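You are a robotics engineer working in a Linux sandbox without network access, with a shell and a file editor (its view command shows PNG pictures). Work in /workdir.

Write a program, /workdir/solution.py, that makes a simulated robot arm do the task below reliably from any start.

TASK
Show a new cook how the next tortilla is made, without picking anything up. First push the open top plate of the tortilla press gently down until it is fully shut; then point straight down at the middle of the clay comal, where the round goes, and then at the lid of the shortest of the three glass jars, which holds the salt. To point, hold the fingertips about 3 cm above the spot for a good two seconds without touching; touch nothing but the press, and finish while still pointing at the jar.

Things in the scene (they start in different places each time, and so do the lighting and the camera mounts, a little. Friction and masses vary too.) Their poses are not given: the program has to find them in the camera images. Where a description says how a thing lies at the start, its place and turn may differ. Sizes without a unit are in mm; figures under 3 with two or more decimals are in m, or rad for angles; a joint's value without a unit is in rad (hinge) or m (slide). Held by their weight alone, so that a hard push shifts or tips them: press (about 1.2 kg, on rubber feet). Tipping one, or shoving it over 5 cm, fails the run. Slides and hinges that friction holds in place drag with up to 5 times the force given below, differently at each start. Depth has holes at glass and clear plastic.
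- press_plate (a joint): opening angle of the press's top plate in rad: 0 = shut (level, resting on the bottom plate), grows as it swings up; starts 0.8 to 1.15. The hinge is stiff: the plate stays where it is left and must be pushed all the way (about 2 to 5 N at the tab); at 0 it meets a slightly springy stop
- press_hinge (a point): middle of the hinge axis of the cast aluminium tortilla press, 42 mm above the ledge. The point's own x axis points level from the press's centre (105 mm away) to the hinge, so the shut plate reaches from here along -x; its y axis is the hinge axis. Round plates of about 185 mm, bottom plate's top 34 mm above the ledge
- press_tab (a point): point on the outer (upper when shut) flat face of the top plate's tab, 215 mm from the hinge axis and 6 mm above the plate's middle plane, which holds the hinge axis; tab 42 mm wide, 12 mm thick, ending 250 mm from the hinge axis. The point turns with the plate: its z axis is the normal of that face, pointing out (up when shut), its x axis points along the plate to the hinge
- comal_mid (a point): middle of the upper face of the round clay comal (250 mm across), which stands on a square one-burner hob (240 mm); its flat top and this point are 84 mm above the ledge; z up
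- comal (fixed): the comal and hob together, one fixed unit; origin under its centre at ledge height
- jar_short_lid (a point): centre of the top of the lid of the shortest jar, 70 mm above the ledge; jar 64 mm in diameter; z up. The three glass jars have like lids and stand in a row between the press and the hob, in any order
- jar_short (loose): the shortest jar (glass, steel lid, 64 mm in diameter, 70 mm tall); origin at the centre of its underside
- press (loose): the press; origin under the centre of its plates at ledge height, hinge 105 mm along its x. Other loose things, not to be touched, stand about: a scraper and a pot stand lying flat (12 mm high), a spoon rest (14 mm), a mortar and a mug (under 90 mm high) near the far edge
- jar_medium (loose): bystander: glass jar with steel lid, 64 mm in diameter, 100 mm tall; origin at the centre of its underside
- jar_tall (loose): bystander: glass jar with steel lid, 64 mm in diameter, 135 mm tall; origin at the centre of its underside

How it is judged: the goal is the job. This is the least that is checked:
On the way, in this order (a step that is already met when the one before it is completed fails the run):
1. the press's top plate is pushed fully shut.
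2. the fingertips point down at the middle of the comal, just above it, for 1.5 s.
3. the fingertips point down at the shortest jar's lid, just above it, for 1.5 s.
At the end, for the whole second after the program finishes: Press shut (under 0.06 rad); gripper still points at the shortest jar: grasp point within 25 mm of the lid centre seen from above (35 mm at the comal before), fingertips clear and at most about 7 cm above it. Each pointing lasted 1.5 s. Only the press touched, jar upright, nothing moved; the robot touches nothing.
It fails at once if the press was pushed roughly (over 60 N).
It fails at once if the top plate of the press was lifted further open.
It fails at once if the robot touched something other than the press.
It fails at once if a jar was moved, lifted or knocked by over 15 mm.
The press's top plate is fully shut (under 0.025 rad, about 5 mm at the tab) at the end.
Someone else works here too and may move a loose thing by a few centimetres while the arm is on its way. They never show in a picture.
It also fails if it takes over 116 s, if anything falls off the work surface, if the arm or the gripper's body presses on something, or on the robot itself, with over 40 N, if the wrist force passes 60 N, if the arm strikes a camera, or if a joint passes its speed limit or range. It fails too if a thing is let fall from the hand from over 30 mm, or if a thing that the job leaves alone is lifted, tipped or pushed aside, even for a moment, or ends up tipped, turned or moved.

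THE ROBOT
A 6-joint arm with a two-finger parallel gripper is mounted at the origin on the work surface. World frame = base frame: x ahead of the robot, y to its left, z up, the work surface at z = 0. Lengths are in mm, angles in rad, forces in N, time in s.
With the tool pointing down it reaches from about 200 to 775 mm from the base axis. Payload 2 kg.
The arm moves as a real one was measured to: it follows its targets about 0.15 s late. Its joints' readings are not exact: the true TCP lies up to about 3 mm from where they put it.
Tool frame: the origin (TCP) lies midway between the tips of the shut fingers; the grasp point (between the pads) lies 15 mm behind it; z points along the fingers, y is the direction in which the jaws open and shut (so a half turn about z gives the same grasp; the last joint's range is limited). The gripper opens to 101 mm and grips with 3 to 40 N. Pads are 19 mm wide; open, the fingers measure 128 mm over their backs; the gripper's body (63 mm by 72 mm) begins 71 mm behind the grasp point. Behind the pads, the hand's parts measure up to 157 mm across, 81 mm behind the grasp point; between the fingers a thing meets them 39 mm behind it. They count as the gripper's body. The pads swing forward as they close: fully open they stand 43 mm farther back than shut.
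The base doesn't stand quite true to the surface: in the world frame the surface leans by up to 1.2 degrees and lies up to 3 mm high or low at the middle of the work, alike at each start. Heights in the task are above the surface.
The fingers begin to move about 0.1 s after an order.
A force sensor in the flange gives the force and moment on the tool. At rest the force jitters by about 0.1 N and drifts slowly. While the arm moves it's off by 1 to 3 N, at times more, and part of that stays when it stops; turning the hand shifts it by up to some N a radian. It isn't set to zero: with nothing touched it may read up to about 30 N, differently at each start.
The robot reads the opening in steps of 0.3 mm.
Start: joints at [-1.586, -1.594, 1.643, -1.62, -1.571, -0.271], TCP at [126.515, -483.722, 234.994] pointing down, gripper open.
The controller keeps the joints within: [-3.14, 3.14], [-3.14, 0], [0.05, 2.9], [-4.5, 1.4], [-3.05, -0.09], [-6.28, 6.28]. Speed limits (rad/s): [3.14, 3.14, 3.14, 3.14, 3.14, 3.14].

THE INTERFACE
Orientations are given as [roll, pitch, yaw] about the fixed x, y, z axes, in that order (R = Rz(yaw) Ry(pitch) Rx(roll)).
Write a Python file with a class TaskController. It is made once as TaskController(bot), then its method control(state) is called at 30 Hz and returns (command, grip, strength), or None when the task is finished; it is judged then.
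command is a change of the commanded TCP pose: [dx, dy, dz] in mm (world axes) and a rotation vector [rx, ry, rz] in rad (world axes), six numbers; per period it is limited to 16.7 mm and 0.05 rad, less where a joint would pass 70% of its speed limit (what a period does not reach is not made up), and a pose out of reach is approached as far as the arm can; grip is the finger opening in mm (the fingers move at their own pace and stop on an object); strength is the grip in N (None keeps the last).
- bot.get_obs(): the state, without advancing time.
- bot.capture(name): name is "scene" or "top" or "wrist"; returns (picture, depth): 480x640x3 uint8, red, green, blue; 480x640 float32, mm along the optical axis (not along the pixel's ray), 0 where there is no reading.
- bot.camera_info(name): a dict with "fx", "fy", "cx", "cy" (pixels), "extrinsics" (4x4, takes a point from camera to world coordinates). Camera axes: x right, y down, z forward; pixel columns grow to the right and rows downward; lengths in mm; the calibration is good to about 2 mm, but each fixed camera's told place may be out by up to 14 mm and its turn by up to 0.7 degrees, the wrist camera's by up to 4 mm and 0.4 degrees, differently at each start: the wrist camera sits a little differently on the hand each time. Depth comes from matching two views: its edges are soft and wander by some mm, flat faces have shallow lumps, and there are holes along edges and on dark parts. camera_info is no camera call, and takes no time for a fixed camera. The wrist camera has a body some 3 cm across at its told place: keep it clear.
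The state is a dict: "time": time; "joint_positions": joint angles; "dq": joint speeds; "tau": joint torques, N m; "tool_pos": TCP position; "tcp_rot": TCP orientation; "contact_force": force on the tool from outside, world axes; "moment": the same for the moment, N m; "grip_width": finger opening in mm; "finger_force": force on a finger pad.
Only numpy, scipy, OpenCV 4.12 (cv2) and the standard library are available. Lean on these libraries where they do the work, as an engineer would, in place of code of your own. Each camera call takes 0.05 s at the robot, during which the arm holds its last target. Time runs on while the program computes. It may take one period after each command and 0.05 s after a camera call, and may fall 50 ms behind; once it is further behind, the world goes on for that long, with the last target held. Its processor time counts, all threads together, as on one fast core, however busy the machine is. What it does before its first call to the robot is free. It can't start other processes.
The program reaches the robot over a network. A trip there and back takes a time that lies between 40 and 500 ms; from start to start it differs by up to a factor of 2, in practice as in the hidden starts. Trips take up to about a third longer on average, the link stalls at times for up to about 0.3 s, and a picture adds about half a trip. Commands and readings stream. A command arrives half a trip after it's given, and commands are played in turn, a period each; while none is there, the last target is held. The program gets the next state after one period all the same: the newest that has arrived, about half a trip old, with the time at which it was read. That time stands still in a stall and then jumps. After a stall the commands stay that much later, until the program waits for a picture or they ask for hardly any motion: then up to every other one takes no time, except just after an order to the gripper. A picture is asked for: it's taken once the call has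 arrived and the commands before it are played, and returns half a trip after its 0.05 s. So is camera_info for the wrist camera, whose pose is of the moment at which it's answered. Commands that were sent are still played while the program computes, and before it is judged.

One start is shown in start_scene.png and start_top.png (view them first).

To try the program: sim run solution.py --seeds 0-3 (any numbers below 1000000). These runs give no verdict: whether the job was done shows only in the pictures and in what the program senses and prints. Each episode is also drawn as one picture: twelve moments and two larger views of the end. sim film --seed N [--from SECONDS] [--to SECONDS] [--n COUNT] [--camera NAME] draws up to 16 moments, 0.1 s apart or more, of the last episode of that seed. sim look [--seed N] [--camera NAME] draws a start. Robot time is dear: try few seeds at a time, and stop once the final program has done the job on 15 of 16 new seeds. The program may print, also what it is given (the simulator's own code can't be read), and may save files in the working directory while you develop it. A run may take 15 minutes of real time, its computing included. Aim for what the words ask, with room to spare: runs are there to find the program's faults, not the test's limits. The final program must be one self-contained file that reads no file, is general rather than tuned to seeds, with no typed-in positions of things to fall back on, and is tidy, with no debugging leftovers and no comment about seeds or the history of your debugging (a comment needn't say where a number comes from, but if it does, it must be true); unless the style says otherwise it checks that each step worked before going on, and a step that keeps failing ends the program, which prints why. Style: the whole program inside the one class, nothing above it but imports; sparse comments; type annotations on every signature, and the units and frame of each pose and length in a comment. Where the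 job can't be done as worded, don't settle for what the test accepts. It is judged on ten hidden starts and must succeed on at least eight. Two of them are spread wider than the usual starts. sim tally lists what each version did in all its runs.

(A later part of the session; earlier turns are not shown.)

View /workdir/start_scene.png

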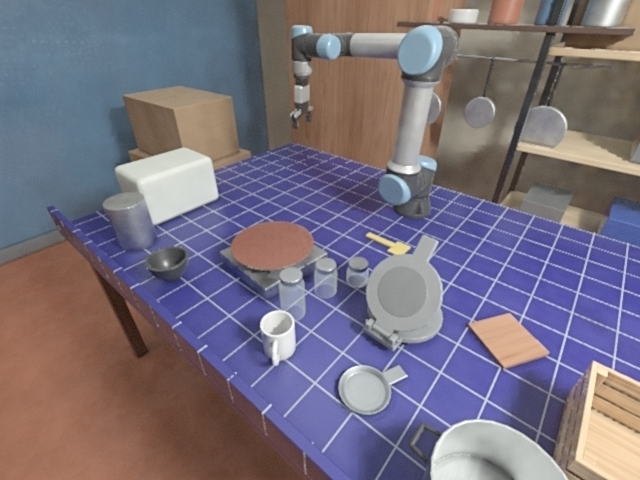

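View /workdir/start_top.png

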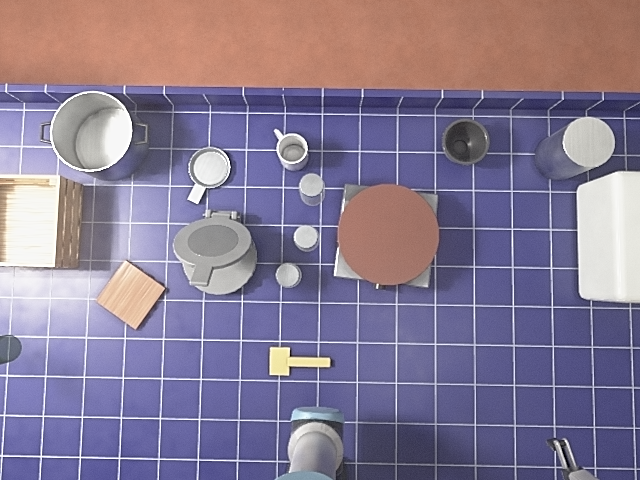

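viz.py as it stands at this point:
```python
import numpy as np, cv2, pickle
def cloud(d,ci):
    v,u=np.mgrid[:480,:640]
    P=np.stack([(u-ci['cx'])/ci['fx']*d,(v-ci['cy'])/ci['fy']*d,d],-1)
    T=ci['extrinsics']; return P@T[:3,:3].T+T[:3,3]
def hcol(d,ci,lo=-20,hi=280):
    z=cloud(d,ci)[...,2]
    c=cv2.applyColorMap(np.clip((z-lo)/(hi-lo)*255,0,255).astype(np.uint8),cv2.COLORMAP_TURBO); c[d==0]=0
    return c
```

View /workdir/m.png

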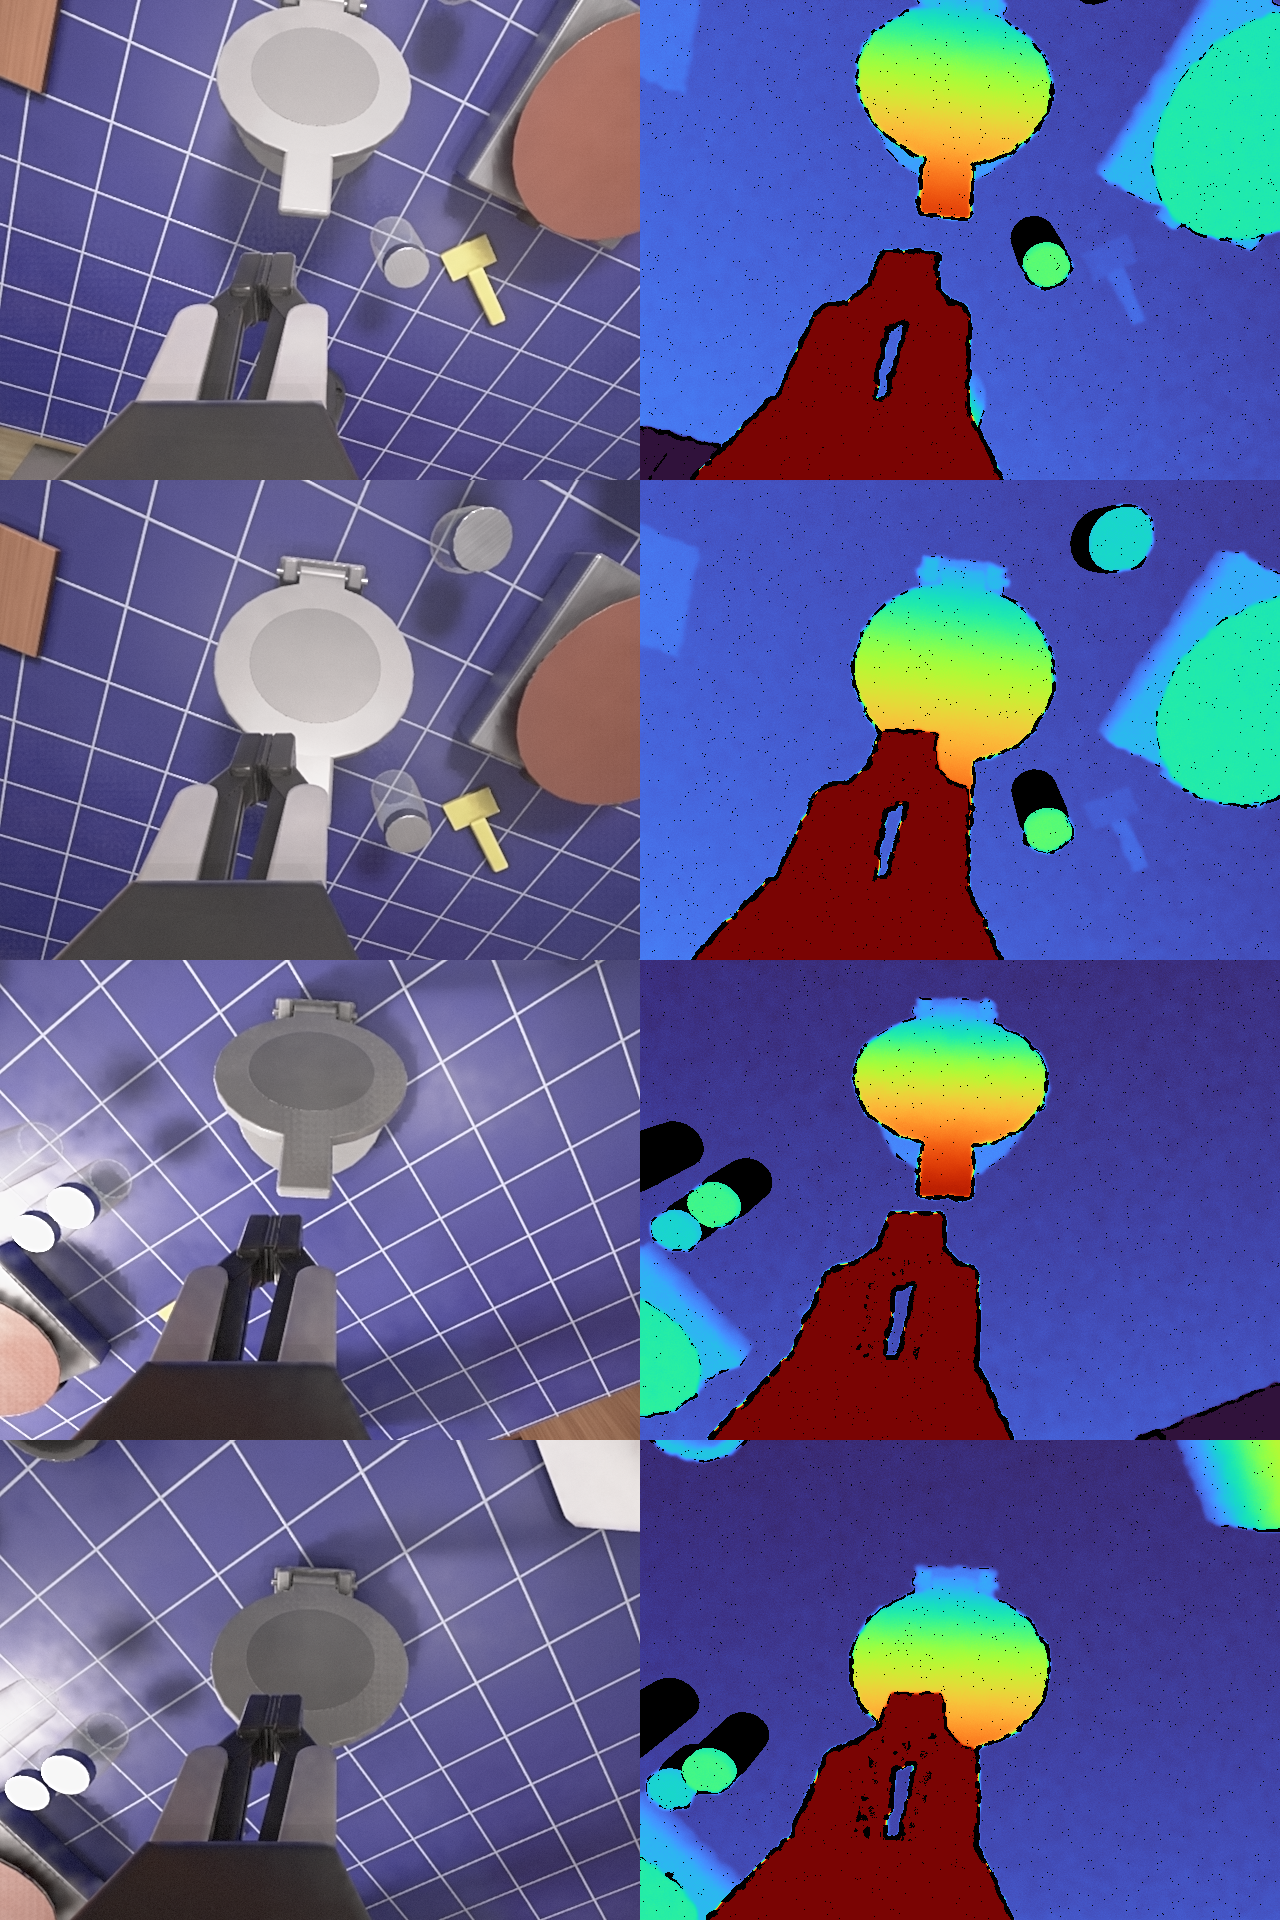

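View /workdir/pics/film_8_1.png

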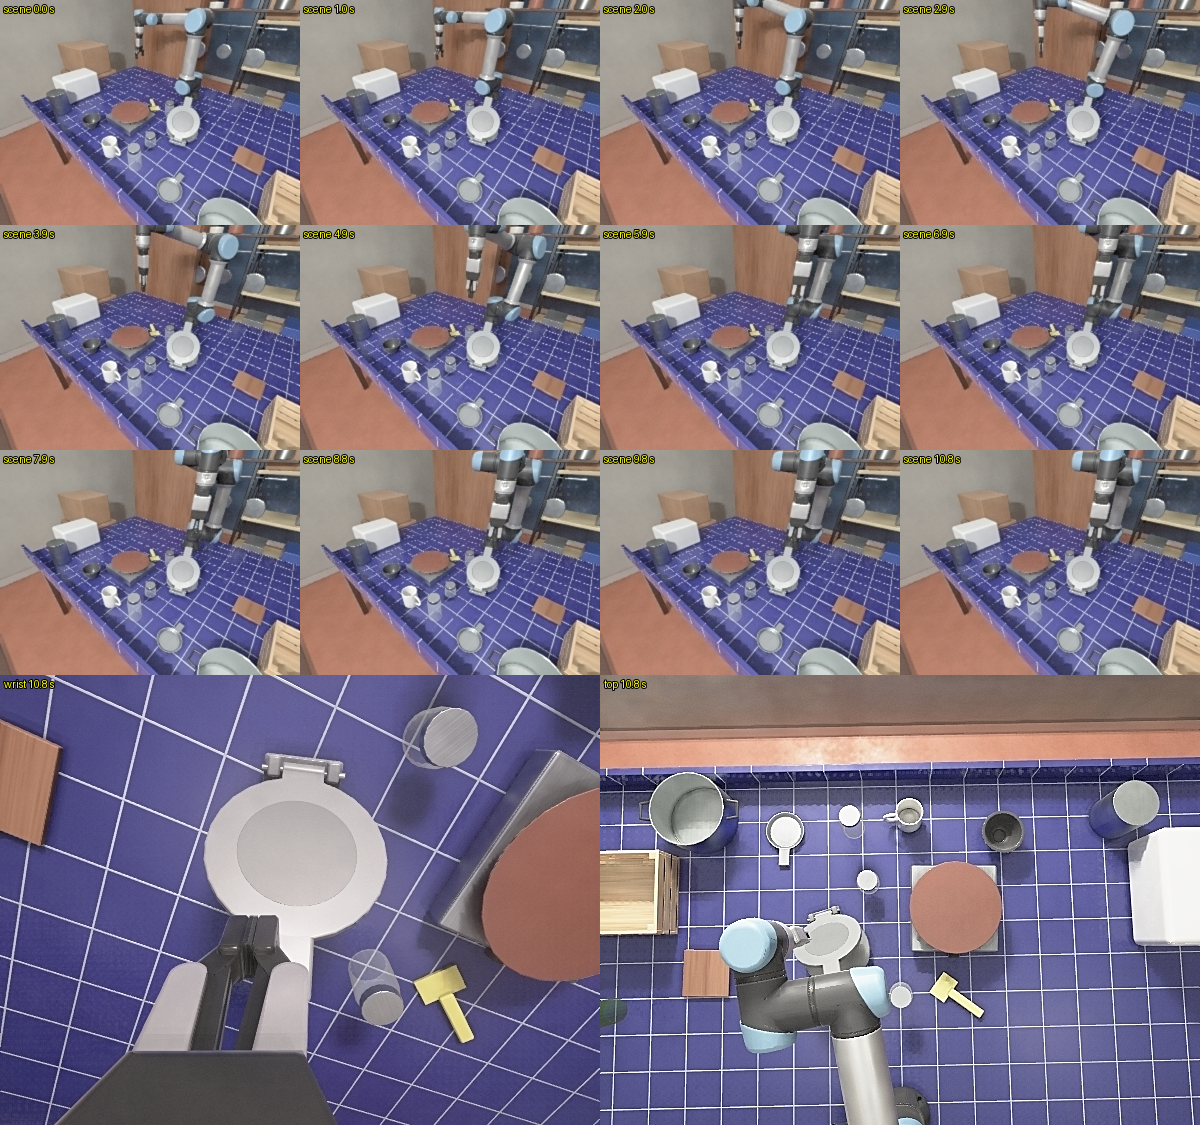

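```bash
cd /workdir; cat > an1.py <<'E'
from viz import *
from scipy import ndimage as ni
from scipy.spatial.transform import Rotation as R
def fit(Q,ts):
    m=np.ones(len(Q),bool)
    for t in ts:
        c=Q[m].mean(0); n=np.linalg.svd(Q[m]-c,full_matrices=False)[2][2]; n*=np.sign(n[2]); m=abs((Q-c)@n)<t
    return c,n,m
rows=[]
for f in ('e420','e504'):
    g=pickle.load(open(f'd/{f}.pkl','rb')); row=[]
    for k in 'ab':
        im,d,ci=g[k]; P=cloud(d,ci); st=g[k+'_st']
        c0,n0,m=fit(P[(d>0)&(abs(P[...,2])<25)][::5],(10,5,3,2))
        h=(P-c0)@n0
        T=(P-st['tool_pos'])@R.from_euler('xyz',st['tcp_rot']).as_matrix()
        hand=(d>0)&(T[...,2]<8)
        L,n=ni.label((d>0)&(h>60)&~hand); Q=P[L==L[170 if k=='b' else 90,320]]
        c,n,m=fit(Q,(8,4,2,2))
        th=np.arccos(n@n0); y=np.cross(n0,n); y/=np.linalg.norm(y); u=np.cross(y,n)*-1
        s=(42-(c-8*n-c0)@n0)/(u@n0); H=c-8*n+s*u
        q=Q[m]-H; H=H+y*np.mean(np.percentile(q@y,[1,99])); q=Q[m]-H
        print(f,k,'table',n0.round(4),(c0@n0/n0[2]).round(1),'th',th.round(3),'yaw',np.arctan2(-y[0],y[1]).round(3),H.round(1),np.percentile(q@u,[0,100]).round(),np.percentile(q@y,[0,100]).round())
        r=(P-c)@n; v=cv2.applyColorMap(np.clip((r+4)/8*255,0,255).astype(np.uint8),cv2.COLORMAP_TURBO); row.append(v)
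        q=P[d>0]-H; sel=(abs(q@y)<12)&(abs(q@n-8)<6)
        print('  prof',[(a,round(float(np.median((q@n)[sel&(abs(q@u-a)<5)])),1)) for a in range(20,250,15) if (sel&(abs(q@u-a)<5)).sum()>5])
    rows.append(np.hstack(row))
    t=T[hand]
    for z in range(0,-110,-10):
        q=t[(abs(t[:,2]-z)<3)&(t[:,0]>-12)]
        if len(q): print(z,np.percentile(q[:,0],[50,98]).round(),np.percentile(q[:,1],[1,99]).round())
cv2.imwrite('m.png',np.vstack(rows))
E
python3 an1.py
```

View /workdir/m.png

```text
e420 a table [ 0.0226 -0.0104  0.9997] 14.2 th 0.808 yaw 0.297 [543.2 208.2  46.1] [ 16. 247.] [-88.  88.]
  prof [(20, 7.3), (35, 7.7), (50, 8.3), (65, 7.8), (80, 8.4), (95, 8.5), (110, 8.5), (125, 8.2), (140, 8.4), (155, 8.3), (170, 7.9), (185, 7.7), (200, 8.2), (215, 8.2), (230, 8.0), (245, 7.5)]
e420 b table [ 0.0224 -0.01    0.9997] 14.5 th 0.81 yaw 0.297 [543.7 208.3  46.4] [ 16. 229.] [-88.  88.]
  prof [(20, 7.8), (35, 7.7), (50, 7.9), (65, 7.7), (80, 8.0), (95, 8.4), (110, 8.3), (125, 8.1), (140, 8.3), (155, 8.0), (170, 8.2), (185, 7.7), (200, 7.9), (215, 8.8)]
0 [4. 6.] [-20.  10.]
-10 [7. 8.] [-17.  10.]
-20 [7. 8.] [-23.  11.]
-30 [6. 8.] [-21.  14.]
-40 [4. 5.] [-30.  23.]
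-50 [5. 8.] [-32.  24.]
-60 [7. 8.] [-31.  24.]
-70 [7. 8.] [-30.  24.]
-80 [7. 9.] [-29.  23.]
-90 [7. 9.] [-29.  23.]
-100 [11. 12.] [-31.  24.]
e504 a table [ 0.0194 -0.0122  0.9997] 8.9 th 1.028 yaw -0.64 [ 555.9 -391.3   35.3] [ 16. 251.] [-89.  89.]
  prof [(20, 7.9), (35, 7.2), (50, 6.7), (65, 7.7), (80, 8.0), (95, 8.2), (110, 8.2), (125, 8.7), (140, 8.2), (155, 8.3), (170, 8.1), (185, 8.4), (200, 8.3), (215, 8.0), (230, 7.8), (245, 7.4)]
e504 b table [ 0.0195 -0.0119  0.9997] 9.4 th 1.028 yaw -0.644 [ 555.9 -391.2   35.9] [ 16. 197.] [-89.  89.]
  prof [(20, 7.8), (35, 8.5), (50, 8.3), (65, 8.9), (80, 8.2), (95, 8.1), (110, 7.9), (125, 9.0), (140, 8.4), (155, 8.1), (170, 7.8), (185, 8.5)]
0 [3. 5.] [-14.  14.]
-10 [5. 7.] [-14.  14.]
-20 [5. 6.] [-16.  17.]
-30 [3. 6.] [-21.  19.]
-40 [2. 3.] [-31.  27.]
-50 [5. 6.] [-29.  27.]
-60 [5. 6.] [-27.  27.]
-70 [5. 6.] [-26.  27.]
-80 [5. 6.] [-28.  26.]
-90 [5. 7.] [-31.  26.]
-100 [ 9. 10.] [-29.  27.]
```

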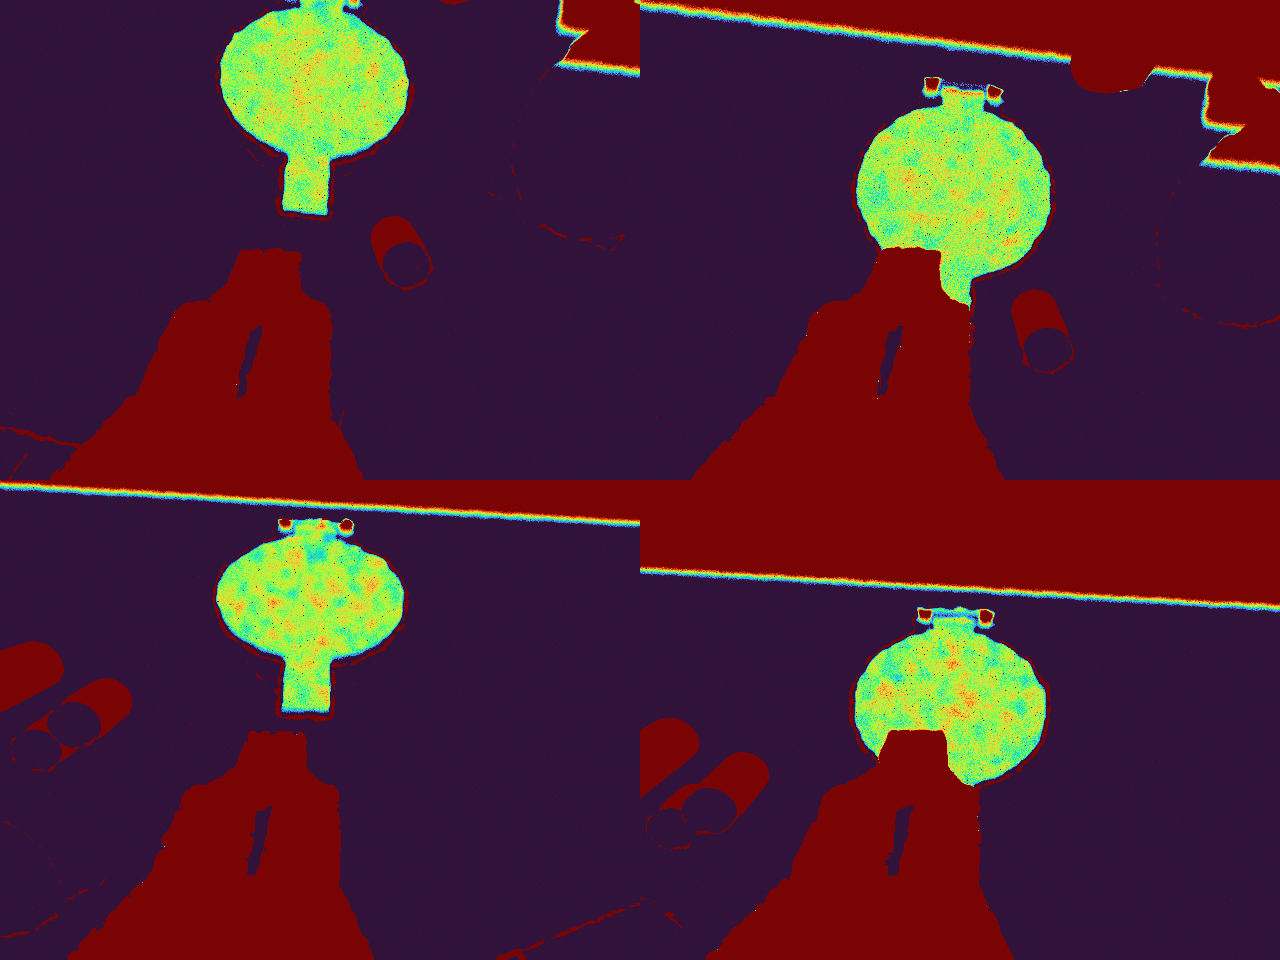

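```bash
cd /workdir; cat > solution.py <<'E'
from typing import Any, Generator, Iterable, Iterator, NamedTuple

import cv2
import numpy as np
from scipy import ndimage


class TaskController:
    """Shuts the tortilla press, then points at the comal and at the shortest jar.

    Lengths are in mm, angles in rad, forces in N, times in s. Positions and directions are in
    the world frame unless a comment says otherwise; a "height" is measured from the ledge.
    The fingers stay shut and point straight down, so a pose is a TCP position and a yaw.
    The steps are generators that yield one command per control period.
    """

    class Plane(NamedTuple):
        point: np.ndarray  # mm, world
        normal: np.ndarray  # unit vector, world, pointing up

    class Press(NamedTuple):
        hinge: np.ndarray  # middle of the hinge axis: mm, world
        yaw: float  # direction from the press's centre to its hinge: rad, world
        angle: float  # opening of the top plate: rad
        up: np.ndarray  # unit normal of the ledge, world

    RATE = 30.0  # Hz
    ATTEMPTS = 3

    # The things: heights above the ledge and radii, mm.
    COMAL_HEIGHT, COMAL_RADIUS = 84.0, 125.0
    LID_HEIGHT, LID_RADIUS = 70.0, 29.0
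    HINGE_HEIGHT, PLATE_RADIUS = 42.0, 91.0
    PLATE_CENTRE = 105.0  # mm along the top plate from the hinge axis
    PLATE_FACE = 6.0  # mm from the top plate's middle plane to its outer face
    PAD_HALF_WIDTH = 9.5  # mm along tool x

    # TCP z, mm, world: clear of the open press, and clear of the tallest jar.
    HIGH_Z, LOW_Z = 350.0, 230.0
    POINT_GAP = 30.0  # mm from the spot up to the fingertips
    POINT_TIME = 2.5  # s

    # TCP speeds, mm/s.
    TRAVEL_SPEED, APPROACH_SPEED, PUSH_SPEED, CREEP_SPEED = 220.0, 100.0, 30.0, 2.0
    TURN_SPEED = 0.6  # rad/s

    CREEP_ANGLE = 0.07  # rad of opening left when the search for the stop begins
    SHUT_ANGLE = 0.015  # rad
    STOP_FORCE = 8.0  # N over the hinge's drag
    FORCE_LIMIT = 45.0  # N

    def __init__(self, bot: Any) -> None:
        self.bot = bot
        self.state: dict[str, Any] = bot.get_obs()
        self.pos = np.array(self.state["tool_pos"], float)  # commanded TCP: mm, world
        self.yaw = float(self.state["tcp_rot"][2])  # commanded yaw: rad, world
        self.rng = np.random.default_rng(0)
        self.script = self._job()

    def control(self, state: dict[str, Any]) -> tuple[np.ndarray, float, float] | None:
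        self.state = state
        try:
            return next(self.script), 0.0, 20.0
        except StopIteration:
            print("Done: press shut, comal shown, pointing at the shortest jar.")
        except RuntimeError as error:
            print(f"Gave up: {error}")
        return None

    # The job

    def _job(self) -> Iterator[np.ndarray]:
        press, comal, lid = self._survey()
        yield from self._move(np.r_[self.pos[:2], self.HIGH_Z], self.yaw, self.TRAVEL_SPEED)
        yield from self._shut_press(press)
        yield from self._point_at("comal", comal, self.COMAL_HEIGHT, self.COMAL_RADIUS)
        yield from self._point_at("shortest jar", lid, self.LID_HEIGHT, self.LID_RADIUS)

    def _survey(self) -> tuple[np.ndarray, np.ndarray, np.ndarray]:
        """Rough places (mm, world) of the raised plate, the comal and the shortest jar's lid."""
        missing = []
        for _ in range(self.ATTEMPTS):
            cloud = self._cloud("top")
            ledge = self._find_ledge(cloud)
            cloud = cloud[np.hypot(cloud[:, 0], cloud[:, 1]) < 900.0]
            found = {
                "open press": self._find_raised_plate(cloud, ledge),
                "comal": self._find_top(cloud, ledge, self.COMAL_HEIGHT, self.COMAL_RADIUS),
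                "shortest jar": self._find_top(cloud, ledge, self.LID_HEIGHT, self.LID_RADIUS),
            }
            missing = [name for name, place in found.items() if place is None]
            if not missing:
                return tuple(found.values())
        raise RuntimeError(f"the top camera shows no {', no '.join(missing)}")

    def _shut_press(self, near: np.ndarray) -> Iterator[np.ndarray]:
        """`near` is roughly where the raised plate is: mm, world."""
        yaw = self._bearing(near)
        view = np.r_[near[:2], self.HIGH_Z] + 20.0 * self._heading(yaw)
        yield from self._move(view, yaw, self.TRAVEL_SPEED)
        press = yield from self._look_at_press(near, yaw)
        for _ in range(self.ATTEMPTS):
            press = yield from self._line_up(press)
            felt_stop = yield from self._push(press)
            yield from self._move(np.r_[self.pos[:2], self.LOW_Z], self.yaw, self.APPROACH_SPEED)
            press = yield from self._look_at_press(self._plate_point(press), press.yaw)
            print(f"Pushed: stop felt {felt_stop}, plate seen at {press.angle:.3f} rad.")
            if press.angle < self.SHUT_ANGLE:
                return
        raise RuntimeError(f"the press stays {press.angle:.3f} rad open")

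    def _line_up(self, press: Press) -> Generator[np.ndarray, None, Press]:
        """Hovers off the plate's face and looks again, as the press may have been moved."""
        for _ in range(self.ATTEMPTS + 1):
            hover = self._push_point(press, press.angle + 0.28)
            yield from self._move(hover, press.yaw, self.APPROACH_SPEED)
            before = self._plate_point(press)
            press = yield from self._look_at_press(before, press.yaw)
            if np.linalg.norm(self._plate_point(press) - before) < 8.0:
                return press
            print("The press has moved: lining up again.")
        raise RuntimeError("the press is in a new place at every look")

    def _push(self, press: Press) -> Generator[np.ndarray, None, bool]:
        """Follows the plate's arc, then creeps down. Tells whether the stop was felt."""
        start = press.angle + 0.28
        yield from self._move(self._push_point(press, start), press.yaw, self.PUSH_SPEED)
        unloaded = self.state["contact_force"].copy()
        duration = 165.0 * (start - self.CREEP_ANGLE) / self.PUSH_SPEED
        for share in self._ease(duration):
            if np.linalg.norm(self.state["contact_force"] - unloaded) > self.FORCE_LIMIT:
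                yield from self._back_off(press)
                return False
            angle = start + share * (self.CREEP_ANGLE - start)
            yield self._command(self._push_point(press, angle), press.yaw)

        floor = self._push_point(press, 0.0)[2] - 9.0  # mm, world z
        loads = []
        while self.pos[2] > floor:
            loads.append(self.state["contact_force"][2] - unloaded[2])
            load = np.median(loads[-3:])
            if load > min(np.median(loads) + self.STOP_FORCE, self.FORCE_LIMIT):
                return True
            yield self._command(self.pos - [0.0, 0.0, self.CREEP_SPEED / self.RATE], press.yaw)
        return False

    def _back_off(self, press: Press) -> Iterator[np.ndarray]:
        """Leaves the plate the way the arc came, so that the fingers cannot lift it."""
        arm = self.pos - press.hinge
        away = np.cross(self._heading(press.yaw + np.pi / 2), arm / np.linalg.norm(arm))
        yield from self._move(self.pos + 40.0 * away, self.yaw, self.APPROACH_SPEED)

    def _point_at(self, name: str, spot: np.ndarray, height: float,
                  radius: float) -> Iterator[np.ndarray]:
        """Points at a round top (height and radius in mm) last seen at `spot` (mm, world)."""
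        yaw = self._bearing(spot)
        for attempt in range(self.ATTEMPTS + 1):
            yield from self._move(np.r_[self.pos[:2], self.LOW_Z], self.yaw, self.APPROACH_SPEED)
            view = np.r_[spot[:2], self.LOW_Z] - 20.0 * self._heading(yaw)
            yield from self._move(view, yaw, self.TRAVEL_SPEED)
            cloud = yield from self._look()
            ledge = self._find_ledge(cloud)
            seen = self._find_top(self._around(cloud, spot, radius + 110.0), ledge, height, radius)
            if seen is None:
                print(f"The wrist camera shows no {name}: turning the hand.")
                yaw = self._bearing(spot) + 0.6 * (-1) ** attempt
                continue

            spot = seen
            goal = spot + [0.0, 0.0, self.POINT_GAP]
            yield from self._move(np.r_[goal[:2], goal[2] + 60.0], yaw, self.APPROACH_SPEED)
            yield from self._move(goal, yaw, self.APPROACH_SPEED)
            yield from self._settle()
            yield from self._wait(self.POINT_TIME)
            cloud = yield from self._look()
            seen = self._find_top(self._around(cloud, spot, radius + 110.0), ledge, height, radius)
            if seen is not None:
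                spot = seen
                offset = self.state["tool_pos"] - spot
                aside, gap = np.hypot(*offset[:2]), offset[2]
                print(f"Pointed at the {name}: {aside:.0f} mm aside, {gap:.0f} mm above.")
                if aside < 9.0 and abs(gap - self.POINT_GAP) < 8.0:
                    return
        raise RuntimeError(f"could not confirm pointing at the {name}")

    # Geometry

    @staticmethod
    def _bearing(point: np.ndarray) -> float:
        return float(np.arctan2(point[1], point[0]))

    @staticmethod
    def _heading(yaw: float) -> np.ndarray:
        return np.array([np.cos(yaw), np.sin(yaw), 0.0])

    @staticmethod
    def _around(cloud: np.ndarray, centre: np.ndarray, radius: float) -> np.ndarray:
        """The points within `radius` mm of `centre`, seen from above."""
        return cloud[np.linalg.norm(cloud[:, :2] - centre[:2], axis=1) < radius]

    def _plate_point(self, press: Press, along: float = PLATE_CENTRE) -> np.ndarray:
        """Point (mm, world) on the top plate's outer face, `along` mm from the hinge axis."""
        back = np.cross(self._heading(press.yaw + np.pi / 2), press.up)
        sin, cos = np.sin(press.angle), np.cos(press.angle)
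        return (press.hinge + along * (sin * press.up - cos * back)
                + self.PLATE_FACE * (cos * press.up + sin * back))

    def _push_point(self, press: Press, angle: float) -> np.ndarray:
        """TCP position (mm, world) at which the fingertips' edge holds the plate at `angle`.

        The contact slides toward the hinge while the plate is steep: the friction then turns the
        push downward, and the last push lands over the press's feet, so the press does not tip.
        """
        along = np.interp(angle, [0.4, 1.15], [150.0, 180.0])  # mm from the hinge axis
        contact = self._plate_point(press._replace(angle=angle), along)
        return contact + self.PAD_HALF_WIDTH * self._heading(press.yaw)

    # Motion

    def _command(self, pos: np.ndarray, yaw: float) -> np.ndarray:
        """The change that takes the commanded pose to `pos` (mm, world) and `yaw` (rad)."""
        change = np.r_[pos - self.pos, 0.0, 0.0, yaw - self.yaw]
        self.pos, self.yaw = pos, yaw
        return change

    def _ease(self, duration: float) -> Iterable[float]:
        """Shares of a path, one per period, with a soft start and end."""
        steps = max(int(duration * self.RATE), 8)
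        return 0.5 - 0.5 * np.cos(np.linspace(0.0, np.pi, steps + 1)[1:])

    def _move(self, pos: np.ndarray, yaw: float, speed: float) -> Iterator[np.ndarray]:
        """Swings round the base to `pos` (mm, world) and `yaw` (rad) at a mean `speed` (mm/s)."""
        duration = max(np.linalg.norm(pos - self.pos) / speed,
                       abs(yaw - self.yaw) / self.TURN_SPEED)
        if duration == 0.0:
            return
        start = np.array([np.hypot(*self.pos[:2]), self._bearing(self.pos), self.pos[2], self.yaw])
        end = np.array([np.hypot(*pos[:2]), self._bearing(pos), pos[2], yaw])
        for share in self._ease(duration + 0.2):
            reach, bearing, z, turn = start + share * (end - start)
            yield self._command(reach * self._heading(bearing) + [0.0, 0.0, z], turn)

    def _wait(self, duration: float) -> Iterator[np.ndarray]:
        end = self.state["time"] + duration
        while self.state["time"] < end:
            yield np.zeros(6)

    def _settle(self) -> Iterator[np.ndarray]:
        """Waits until the readings show the arm at rest at its commanded place."""
        for _ in range(int(4.0 * self.RATE)):
            miss = np.linalg.norm(self.state["tool_pos"] - self.pos)
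            if miss < 1.5 and np.abs(self.state["dq"]).max() < 0.015:
                return
            yield np.zeros(6)
        raise RuntimeError(f"the arm stays {miss:.0f} mm from its target {self.pos.round()}")

    # Vision

    def _cloud(self, camera: str) -> np.ndarray:
        """A depth picture as N x 3 points: mm, world."""
        _, depth = self.bot.capture(camera)
        info = self.bot.camera_info(camera)
        rows, cols = np.nonzero(depth > 0)
        z = depth[rows, cols]
        local = np.c_[(cols - info["cx"]) / info["fx"] * z, (rows - info["cy"]) / info["fy"] * z, z]
        pose = np.asarray(info["extrinsics"])
        return local @ pose[:3, :3].T + pose[:3, 3]

    def _look(self) -> Generator[np.ndarray, None, np.ndarray]:
        """The wrist camera's points (mm, world), taken at rest, without those on the hand."""
        yield from self._settle()
        cloud = self._cloud("wrist")
        local = cloud - self.pos
        return cloud[(local[:, 2] < -10.0) | (np.hypot(local[:, 0], local[:, 1]) > 45.0)]

    def _look_at_press(self, near: np.ndarray, yaw: float) -> Generator[np.ndarray, None, Press]:
        """The press whose top plate is around `near` (mm, world), last known at `yaw` (rad)."""
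        for _ in range(self.ATTEMPTS):
            cloud = yield from self._look()
            press = self._find_press(cloud, near, yaw)
            if press is not None:
                return press
        raise RuntimeError("the wrist camera does not show the press's top plate")

    def _fit_plane(self, points: np.ndarray, tolerance: float) -> Plane:
        """The plane with the most points within `tolerance` mm: RANSAC, then least squares."""
        points = points[self.rng.integers(len(points), size=3000)]
        a, b, c = points[:450].reshape(3, -1, 3)
        normals = np.cross(b - a, c - a)
        sizes = np.linalg.norm(normals, axis=1)
        a, normals = a[sizes > 0], normals[sizes > 0] / sizes[sizes > 0, None]
        votes = np.abs(points @ normals.T - np.sum(a * normals, axis=1)) < tolerance
        best = votes.sum(axis=0).argmax()
        centre, normal = a[best], normals[best]
        for _ in range(3):
            inliers = points[np.abs((points - centre) @ normal) < tolerance]
            centre = inliers.mean(axis=0)
            normal = np.linalg.svd(inliers - centre, full_matrices=False)[2][2]
        return self.Plane(centre, normal * np.sign(normal[2]))

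    def _find_ledge(self, cloud: np.ndarray) -> Plane:
        low = cloud[np.abs(cloud[:, 2]) < 40.0]
        if len(low) < 3000:
            raise RuntimeError("the ledge is not in the picture")
        return self._fit_plane(low, 3.0)

    def _find_disc(self, cloud: np.ndarray, plane: Plane, tolerance: float,
                   radius: float) -> np.ndarray | None:
        """Centre (mm, world) of a disc of `radius` mm lying within `tolerance` mm of a plane."""
        cell, rim = 3.0, 12.0  # mm: grid pitch, and width of the ring that should be empty
        points = cloud[np.abs((cloud - plane.point) @ plane.normal) < tolerance]
        if len(points) < 100:
            return None
        axes = np.linalg.svd(plane.normal[None])[2][1:]
        flat = points @ axes.T  # mm, in the plane
        corner = flat.min(axis=0) - radius
        cells = np.rint((flat - corner) / cell).astype(int)
        grid = np.zeros(cells.max(axis=0) + int(radius / cell), np.float32)
        grid[cells[:, 0], cells[:, 1]] = 1.0
        grid = cv2.morphologyEx(grid, cv2.MORPH_CLOSE, np.ones((3, 3), np.uint8))

        half = int((radius + rim) / cell)
        distance = cell * np.hypot(*np.mgrid[-half:half + 1, -half:half + 1])
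        disc, ring = distance <= radius, (distance > radius) & (distance <= radius + rim)
        score = cv2.filter2D(grid, -1, disc / disc.sum() - ring / ring.sum(),
                             borderType=cv2.BORDER_CONSTANT)
        if score.max() < 0.45:
            return None
        peak = np.array(np.unravel_index(score.argmax(), score.shape))
        centre = corner + cell * peak
        inside = points[np.linalg.norm(flat - centre, axis=1) < 0.8 * radius]
        return centre @ axes + np.median(inside @ plane.normal) * plane.normal

    def _find_top(self, cloud: np.ndarray, ledge: Plane, height: float,
                  radius: float) -> np.ndarray | None:
        """Centre (mm, world) of a level round top of that height and radius (mm)."""
        level = self.Plane(ledge.point + height * ledge.normal, ledge.normal)
        return self._find_disc(cloud, level, 9.0, radius)

    def _find_raised_plate(self, cloud: np.ndarray, ledge: Plane) -> np.ndarray | None:
        """Middle (mm, world) of the plate-sized thing that stands higher than the jars."""
        cell = 10.0  # mm
        heights = (cloud - ledge.point) @ ledge.normal
        tall = (heights > 150.0) & (np.linalg.norm(cloud[:, :2] - self.pos[:2], axis=1) > 200.0)
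        points, heights = cloud[tall], heights[tall]
        if len(points) == 0:
            return None
        cells = ((points[:, :2] - points[:, :2].min(axis=0)) / cell).astype(int)
        grid = np.zeros(cells.max(axis=0) + 1, bool)
        grid[cells[:, 0], cells[:, 1]] = True
        blobs, count = ndimage.label(grid, np.ones((3, 3)))
        labels = blobs[cells[:, 0], cells[:, 1]]
        candidates = []
        for label in range(1, count + 1):
            blob = points[labels == label]
            low, high = np.percentile(heights[labels == label], [25, 98])
            middle = np.median(blob, axis=0)
            if (len(blob) > 80 and np.ptp(blob[:, :2], axis=0).max() < 230.0
                    and low + 20.0 < high < 310.0 and 280.0 < np.hypot(*middle[:2]) < 800.0):
                candidates.append((high, middle))
        return max(candidates, key=lambda item: item[0])[1] if candidates else None

    def _find_press(self, cloud: np.ndarray, near: np.ndarray, yaw: float) -> Press | None:
        """Reads the press's pose off its top plate; a nearly level plate keeps the given yaw."""
        ledge = self._find_ledge(cloud)
        cloud = self._around(cloud, near, 190.0)
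        cloud = cloud[(cloud - ledge.point) @ ledge.normal > self.HINGE_HEIGHT]
        core = self._around(cloud, near, 110.0)
        if len(core) < 1000:
            return None
        face = self._fit_plane(core, 2.5)
        centre = self._find_disc(cloud, face, 4.0, self.PLATE_RADIUS)
        if centre is None:
            return None
        lean = face.normal - (face.normal @ ledge.normal) * ledge.normal
        if np.linalg.norm(lean) > 0.25:
            yaw = self._bearing(lean)
        angle = float(np.arctan2(lean @ self._heading(yaw), face.normal @ ledge.normal))
        at_origin = self.Press(np.zeros(3), yaw, angle, ledge.normal)
        hinge = centre - self._plate_point(at_origin)
        error = (hinge - ledge.point) @ ledge.normal - self.HINGE_HEIGHT
        if abs(error) > 12.0:
            return None
        return at_origin._replace(hinge=hinge - error * ledge.normal)
E
cat > off.py <<'E'
import pickle,glob,time,numpy as np
from solution import TaskController as T
np.set_printoptions(precision=1,suppress=True)
class B:
    def __init__(s,g,st): s.g=g; s.st=st
    def get_obs(s): return s.st
    def capture(s,n): return s.g[n][:2]
    def camera_info(s,n): return s.g[n][2]
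for f in sorted(glob.glob('d/g*.pkl')):
    g=pickle.load(open(f,'rb')); c=T(B(g,g['state'])); t=time.process_time(); print(f,c._survey(),round(time.process_time()-t,2))
for f,near in (('e420',[420,182,180]),('e504',[504,-335,190])):
    g=pickle.load(open(f'd/{f}.pkl','rb'))
    for k in 'ab':
        c=T(B({'wrist':g[k]},g[k+'_st'])); t=time.process_time()
        try: next(c._look_at_press(np.array(near,float),0))
        except StopIteration as e: print(e.value,round(time.process_time()-t,2))
E
OMP_NUM_THREADS=1 python3 off.py
cat > wrap.txt <<'E'


import pickle as _pk, os as _os
_Base = TaskController
class _Bot:
    def __init__(s, b, log): s.b=b; s.log=log
    def get_obs(s): return s.b.get_obs()
    def capture(s, n):
        r=s.b.capture(n); s.log['pics'].append([n,r[0],r[1],None,s.b.get_obs()]); return r
    def camera_info(s, n):
        r=s.b.camera_info(n); s.log['pics'][-1][3]=r; return r
class TaskController(_Base):
    def __init__(s, bot):
        s.log={'pics':[], 'st':[], 'ev':[]}; s.tag=''
        super().__init__(_Bot(bot,s.log))
    def _survey(s):
        r=super()._survey(); s.name='%d_%d'%(r[0][0],r[0][1]); print('survey',s.name,np.round(r).tolist()); return r
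    def _find_press(s,*a):
        p=super()._find_press(*a)
        print('t %.1f press'%s.state['time'], None if p is None else (p.hinge.round(1).tolist(),round(p.yaw,3),round(p.angle,3))); return p
    def _push(s,p):
        s.tag='push'; f0=s.state['contact_force'].copy(); k=len(s.log['st']); s.log['ev'].append((k,tuple(p),s._push_point(p,0.)))
        r=yield from super()._push(p)
        print('t %.1f push end: cmd z - shut z %.1f'%(s.state['time'],s.pos[2]-s._push_point(p,0.)[2]),'F',(s.state['contact_force']-f0).round(1))
        s.tag=''; return r
    def control(s, st):
        r=super().control(st)
        s.log['st'].append(np.r_[st['time'],st['tool_pos'],st['contact_force'],s.pos,s.tag=='push'])
        if r is None: _pk.dump(s.log,open('/workdir/d/r_%s.pkl'%getattr(s,'name','x'),'wb'))
        return r
E
cat solution.py wrap.txt > dev.py
```

```text
d/g0.pkl (array([398.6, 279.2, 187.6]), array([ 461.5, -249. ,   97.3]), array([534.2, -69.6,  82.4])) 0.06
d/g1.pkl (array([431.6, 182.6, 174.2]), array([ 553.3, -137.4,   77. ]), array([631.3,  98.9,  65.7])) 0.05
d/g2.pkl (array([ 506.8, -337.1,  192.9]), array([464.9, 290.1, 100.8]), array([562.3,  59.9,  83.7])) 0.04
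d/g3.pkl (array([ 504.6, -380.2,  184. ]), array([482.9, 181.2,  85.3]), array([592.4, -19.5,  68. ])) 0.04
d/g4.pkl (array([560.7, 140.5, 188.2]), array([ 584.5, -239.2,   75.8]), array([538.8, -45.4,  64. ])) 0.04
d/g5.pkl (array([ 567.2, -172. ,  175.2]), array([619.8, 215.7,  82.1]), array([551. ,  -9.6,  64. ])) 0.04
Press(hinge=array([544.9, 209.8,  46.1]), yaw=0.2988439497227222, angle=0.8058830367101277, up=array([ 0., -0.,  1.])) 0.03
Press(hinge=array([546.5, 208.7,  46.3]), yaw=0.2979264070875535, angle=0.8086557537554262, up=array([ 0., -0.,  1.])) 0.03
Press(hinge=array([ 556.7, -391. ,   35.3]), yaw=-0.6401868849606767, angle=1.0277107441022273, up=array([ 0., -0.,  1.])) 0.03
Press(hinge=array([ 556.9, -391.4,   35.9]), yaw=-0.6445327423230177, angle=1.0291373292520836, up=array([ 0., -0.,  1.])) 0.03
```

```bash
cd /workdir; time sim run dev.py --seeds 2-3
cat > fl.py <<'E'
import pickle,sys,numpy as np
np.set_printoptions(precision=1,suppress=True,linewidth=150)
for f in sys.argv[1:]:
    L=pickle.load(open(f,'rb')); S=np.array(L['st']); k,p,z0=L['ev'][0]; print(f)
    idx=np.nonzero(S[:,10])[0]; f0=S[k+5,4:7]; h=np.array([np.cos(p[1]),np.sin(p[1]),0])
    e=idx[-1]
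    for i in list(range(k,e-150,14))+list(range(e-150,e+40,5)):
        F=S[i,4:7]-f0; print('%.2f dz %.1f cmd %.1f Fh %.1f Fz %.1f'%(S[i,0],S[i,3]-z0[2],S[i,9]-z0[2],F@h,F[2]))
E
python3 fl.py d/r_*
```

```text
seed 2: ran (44.66 s, 0.12 s of it while the program computed)
  peaks (forces smoothed over 0.04 s; joint_speed as a share of its limit): {'wrist_N': 26.79, 'joint_speed': 0.22}
  printed:
    survey 506_-337 [[507.0, -337.0, 193.0], [465.0, 290.0, 101.0], [562.0, 60.0, 84.0]]
    t 3.7 press ([558.1, -390.3, 35.5], -0.64, 1.029)
    t 6.7 press ([558.0, -391.6, 36.0], -0.643, 1.03)
    t 20.0 push end: cmd z - shut z -0.1 F [-5.9  4.8 12.2]
    t 22.6 press ([556.4, -392.2, 35.4], -0.643, 0.002)
    Pushed: stop felt True, plate seen at 0.002 rad.
    Pointed at the comal: 2 mm aside, 30 mm above.
    Pointed at the shortest jar: 1 mm aside, 30 mm above.
    Done: press shut, comal shown, pointing at the shortest jar.
seed 3: ran (45.57 s, 0.1 s of it while the program computed)
  peaks (forces smoothed over 0.04 s; joint_speed as a share of its limit): {'wrist_N': 29.17, 'joint_speed': 0.24}
  printed:
    survey 398_279 [[399.0, 279.0, 188.0], [462.0, -249.0, 97.0], [534.0, -70.0, 82.0]]
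    t 5.5 press ([502.1, 296.0, 44.8], 0.036, 0.84)
    t 8.6 press ([505.5, 298.3, 45.4], 0.036, 0.84)
    t 21.9 push end: cmd z - shut z -2.2 F [-7.3 -2.5 13.5]
    t 24.3 press ([504.2, 295.6, 44.6], 0.036, 0.002)
    Pushed: stop felt True, plate seen at 0.002 rad.
    Pointed at the comal: 2 mm aside, 30 mm above.
    Pointed at the shortest jar: 1 mm aside, 30 mm above.
    Done: press shut, comal shown, pointing at the shortest jar.
seed 2 drawn, picture: /workdir/pics/film_10_2.png
seed 3 drawn, picture: /workdir/pics/film_10_3.png
2 run
d/r_398_279.pkl
8.62 dz 155.5 cmd 155.3 Fh -0.4 Fz -0.2
9.93 dz 155.4 cmd 155.5 Fh -0.6 Fz 0.5
10.40 dz 155.5 cmd 152.1 Fh -0.4 Fz -0.3
10.86 dz 152.6 cmd 145.0 Fh 0.5 Fz 0.1
11.33 dz 145.6 cmd 134.0 Fh 0.3 Fz -0.1
11.81 dz 135.4 cmd 119.2 Fh -0.2 Fz -0.4
12.28 dz 121.0 cmd 101.5 Fh 1.2 Fz 3.1
12.72 dz 104.7 cmd 81.9 Fh 0.1 Fz 5.8
13.17 dz 86.3 cmd 62.3 Fh -1.1 Fz 5.7
13.68 dz 64.8 cmd 45.4 Fh -1.9 Fz 5.1
14.11 dz 48.6 cmd 30.9 Fh -2.4 Fz 4.5
14.59 dz 33.1 cmd 19.6 Fh -2.5 Fz 4.2
15.07 dz 21.1 cmd 12.6 Fh -2.1 Fz 3.5
15.53 dz 13.5 cmd 10.4 Fh -1.5 Fz 3.3
16.00 dz 10.5 cmd 9.5 Fh -1.5 Fz 3.5
16.45 dz 9.6 cmd 8.5 Fh -2.3 Fz 3.7
16.82 dz 8.9 cmd 7.8 Fh -2.8 Fz 3.3
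17.01 dz 8.4 cmd 7.5 Fh -2.9 Fz 3.8
17.13 dz 8.2 cmd 7.1 Fh -2.8 Fz 3.3
17.33 dz 7.8 cmd 6.8 Fh -2.8 Fz 3.4
17.50 dz 7.5 cmd 6.5 Fh -3.1 Fz 3.5
17.67 dz 7.1 cmd 6.1 Fh -2.8 Fz 3.5
17.82 dz 6.9 cmd 5.8 Fh -2.9 Fz 3.2
17.97 dz 6.5 cmd 5.5 Fh -2.8 Fz 3.7
18.13 dz 6.2 cmd 5.1 Fh -2.8 Fz 3.5
18.33 dz 5.8 cmd 4.8 Fh -2.5 Fz 3.8
18.50 dz 5.4 cmd 4.5 Fh -2.6 Fz 3.5
18.66 dz 5.1 cmd 4.1 Fh -2.5 Fz 3.3
18.82 dz 4.8 cmd 3.8 Fh -2.8 Fz 3.2
19.00 dz 4.5 cmd 3.5 Fh -2.6 Fz 3.4
19.17 dz 4.1 cmd 3.1 Fh -2.6 Fz 3.4
19.33 dz 3.8 cmd 2.8 Fh -3.1 Fz 3.6
19.48 dz 3.5 cmd 2.5 Fh -2.6 Fz 3.6
19.68 dz 3.1 cmd 2.1 Fh -2.7 Fz 3.6
19.83 dz 2.8 cmd 1.8 Fh -2.9 Fz 3.5
20.01 dz 2.4 cmd 1.5 Fh -2.9 Fz 3.7
20.17 dz 2.1 cmd 1.1 Fh -3.1 Fz 3.7
20.32 dz 1.8 cmd 0.8 Fh -3.2 Fz 3.6
20.50 dz 1.4 cmd 0.5 Fh -3.3 Fz 3.2
20.68 dz 1.1 cmd 0.1 Fh -3.3 Fz 3.5
20.83 dz 0.8 cmd -0.2 Fh -3.4 Fz 3.2
20.99 dz 0.5 cmd -0.5 Fh -3.3 Fz 3.4
21.16 dz 0.1 cmd -0.9 Fh -3.3 Fz 3.3
21.33 dz -0.2 cmd -1.2 Fh -3.4 Fz 3.4
21.48 dz -0.6 cmd -1.5 Fh -3.0 Fz 3.1
21.67 dz -0.9 cmd -1.9 Fh -4.6 Fz 6.6
21.83 dz -1.0 cmd -2.2 Fh -7.3 Fz 12.6
21.99 dz -1.1 cmd 0.9 Fh -9.6 Fz 17.8
22.17 dz -1.2 cmd 10.1 Fh -12.5 Fz 24.1
22.33 dz -1.1 cmd 24.6 Fh -10.7 Fz 18.8
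22.49 dz 1.5 cmd 43.5 Fh -0.3 Fz -0.3
22.65 dz 9.8 cmd 65.5 Fh 0.3 Fz -0.1
22.84 dz 26.5 cmd 88.9 Fh 0.4 Fz -1.1
23.01 dz 45.5 cmd 112.2 Fh 0.7 Fz -0.9
d/r_506_-337.pkl
6.74 dz 166.6 cmd 166.4 Fh -0.0 Fz 0.0
8.10 dz 166.4 cmd 166.8 Fh 0.0 Fz 0.4
8.57 dz 166.8 cmd 165.6 Fh 0.1 Fz -0.6
9.03 dz 165.8 cmd 163.0 Fh 0.3 Fz -0.3
9.50 dz 163.3 cmd 158.0 Fh 0.6 Fz -0.4
9.96 dz 159.4 cmd 146.9 Fh 0.6 Fz -0.4
10.44 dz 150.1 cmd 132.6 Fh 0.6 Fz -0.0
10.89 dz 137.8 cmd 115.6 Fh 1.5 Fz 6.5
11.33 dz 122.3 cmd 96.6 Fh 0.5 Fz 5.3
11.83 dz 102.5 cmd 77.1 Fh 0.2 Fz 5.9
12.30 dz 82.9 cmd 58.4 Fh -1.0 Fz 5.6
12.75 dz 64.4 cmd 43.0 Fh -1.7 Fz 5.2
13.24 dz 47.1 cmd 29.7 Fh -1.6 Fz 4.2
13.68 dz 33.9 cmd 19.5 Fh 0.1 Fz 3.6
14.16 dz 22.5 cmd 12.9 Fh 1.2 Fz 3.7
14.63 dz 14.7 cmd 10.5 Fh 1.3 Fz 3.4
14.96 dz 11.8 cmd 9.9 Fh 1.2 Fz 3.1
15.13 dz 11.0 cmd 9.5 Fh 1.2 Fz 3.3
15.29 dz 10.6 cmd 9.2 Fh 1.1 Fz 3.4
15.47 dz 10.2 cmd 8.9 Fh 0.8 Fz 3.6
15.63 dz 9.9 cmd 8.5 Fh 0.4 Fz 3.5
15.81 dz 9.5 cmd 8.2 Fh 0.6 Fz 3.1
15.97 dz 9.2 cmd 7.9 Fh 0.2 Fz 3.3
16.12 dz 8.9 cmd 7.5 Fh 0.1 Fz 3.8
16.31 dz 8.5 cmd 7.2 Fh -0.0 Fz 3.8
16.45 dz 8.2 cmd 6.9 Fh -0.1 Fz 3.4
16.64 dz 7.8 cmd 6.5 Fh -0.3 Fz 3.5
16.79 dz 7.5 cmd 6.2 Fh -0.3 Fz 3.3
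16.96 dz 7.1 cmd 5.9 Fh -0.8 Fz 3.4
17.13 dz 6.8 cmd 5.5 Fh -0.6 Fz 3.1
17.30 dz 6.5 cmd 5.2 Fh -1.1 Fz 3.3
17.48 dz 6.0 cmd 4.9 Fh -0.9 Fz 3.0
17.64 dz 5.7 cmd 4.5 Fh -1.3 Fz 3.2
17.81 dz 5.3 cmd 4.2 Fh -1.5 Fz 3.4
17.96 dz 5.0 cmd 3.9 Fh -1.7 Fz 3.2
18.13 dz 4.7 cmd 3.5 Fh -1.9 Fz 3.4
18.29 dz 4.4 cmd 3.2 Fh -1.9 Fz 3.7
18.46 dz 4.0 cmd 2.9 Fh -2.0 Fz 3.7
18.62 dz 3.7 cmd 2.5 Fh -2.4 Fz 3.5
18.79 dz 3.4 cmd 2.2 Fh -2.5 Fz 3.8
18.97 dz 3.0 cmd 1.9 Fh -2.7 Fz 3.5
19.13 dz 2.6 cmd 1.5 Fh -2.9 Fz 3.5
19.31 dz 2.3 cmd 1.2 Fh -2.9 Fz 3.5
19.48 dz 2.0 cmd 0.9 Fh -2.9 Fz 3.5
19.63 dz 1.7 cmd 0.5 Fh -3.0 Fz 3.5
19.78 dz 1.4 cmd 0.2 Fh -4.8 Fz 6.6
19.96 dz 1.3 cmd -0.1 Fh -7.2 Fz 11.6
20.14 dz 1.2 cmd 2.9 Fh -9.7 Fz 16.9
20.31 dz 1.1 cmd 11.8 Fh -12.3 Fz 21.9
20.47 dz 1.2 cmd 26.1 Fh -11.3 Fz 18.5
20.63 dz 3.5 cmd 44.7 Fh -0.5 Fz -0.4
20.77 dz 10.5 cmd 66.4 Fh -0.2 Fz -1.1
20.95 dz 24.6 cmd 89.8 Fh 0.3 Fz -1.0
21.11 dz 41.6 cmd 113.4 Fh -0.5 Fz -0.5

real	0m25.932s
user	0m0.020s
sys	0m0.004s
```

View /workdir/pics/film_10_2.png

```bash
cd /workdir; sim film --seed 2 --from 8 --to 22 --n 16 --camera scene
```

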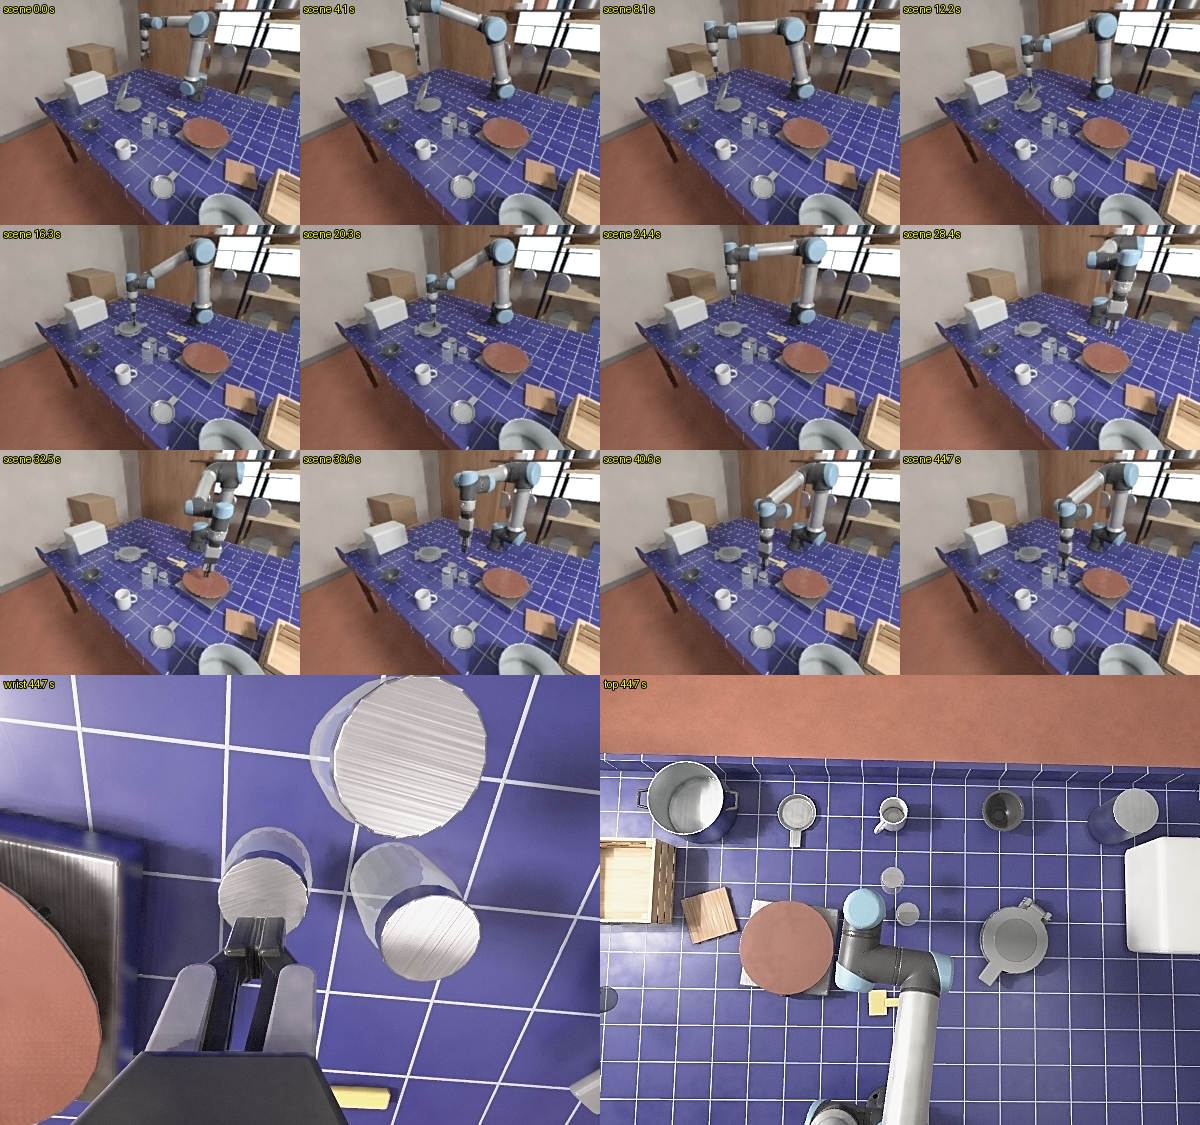

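```text
picture: /workdir/pics/part_0_2.png
```

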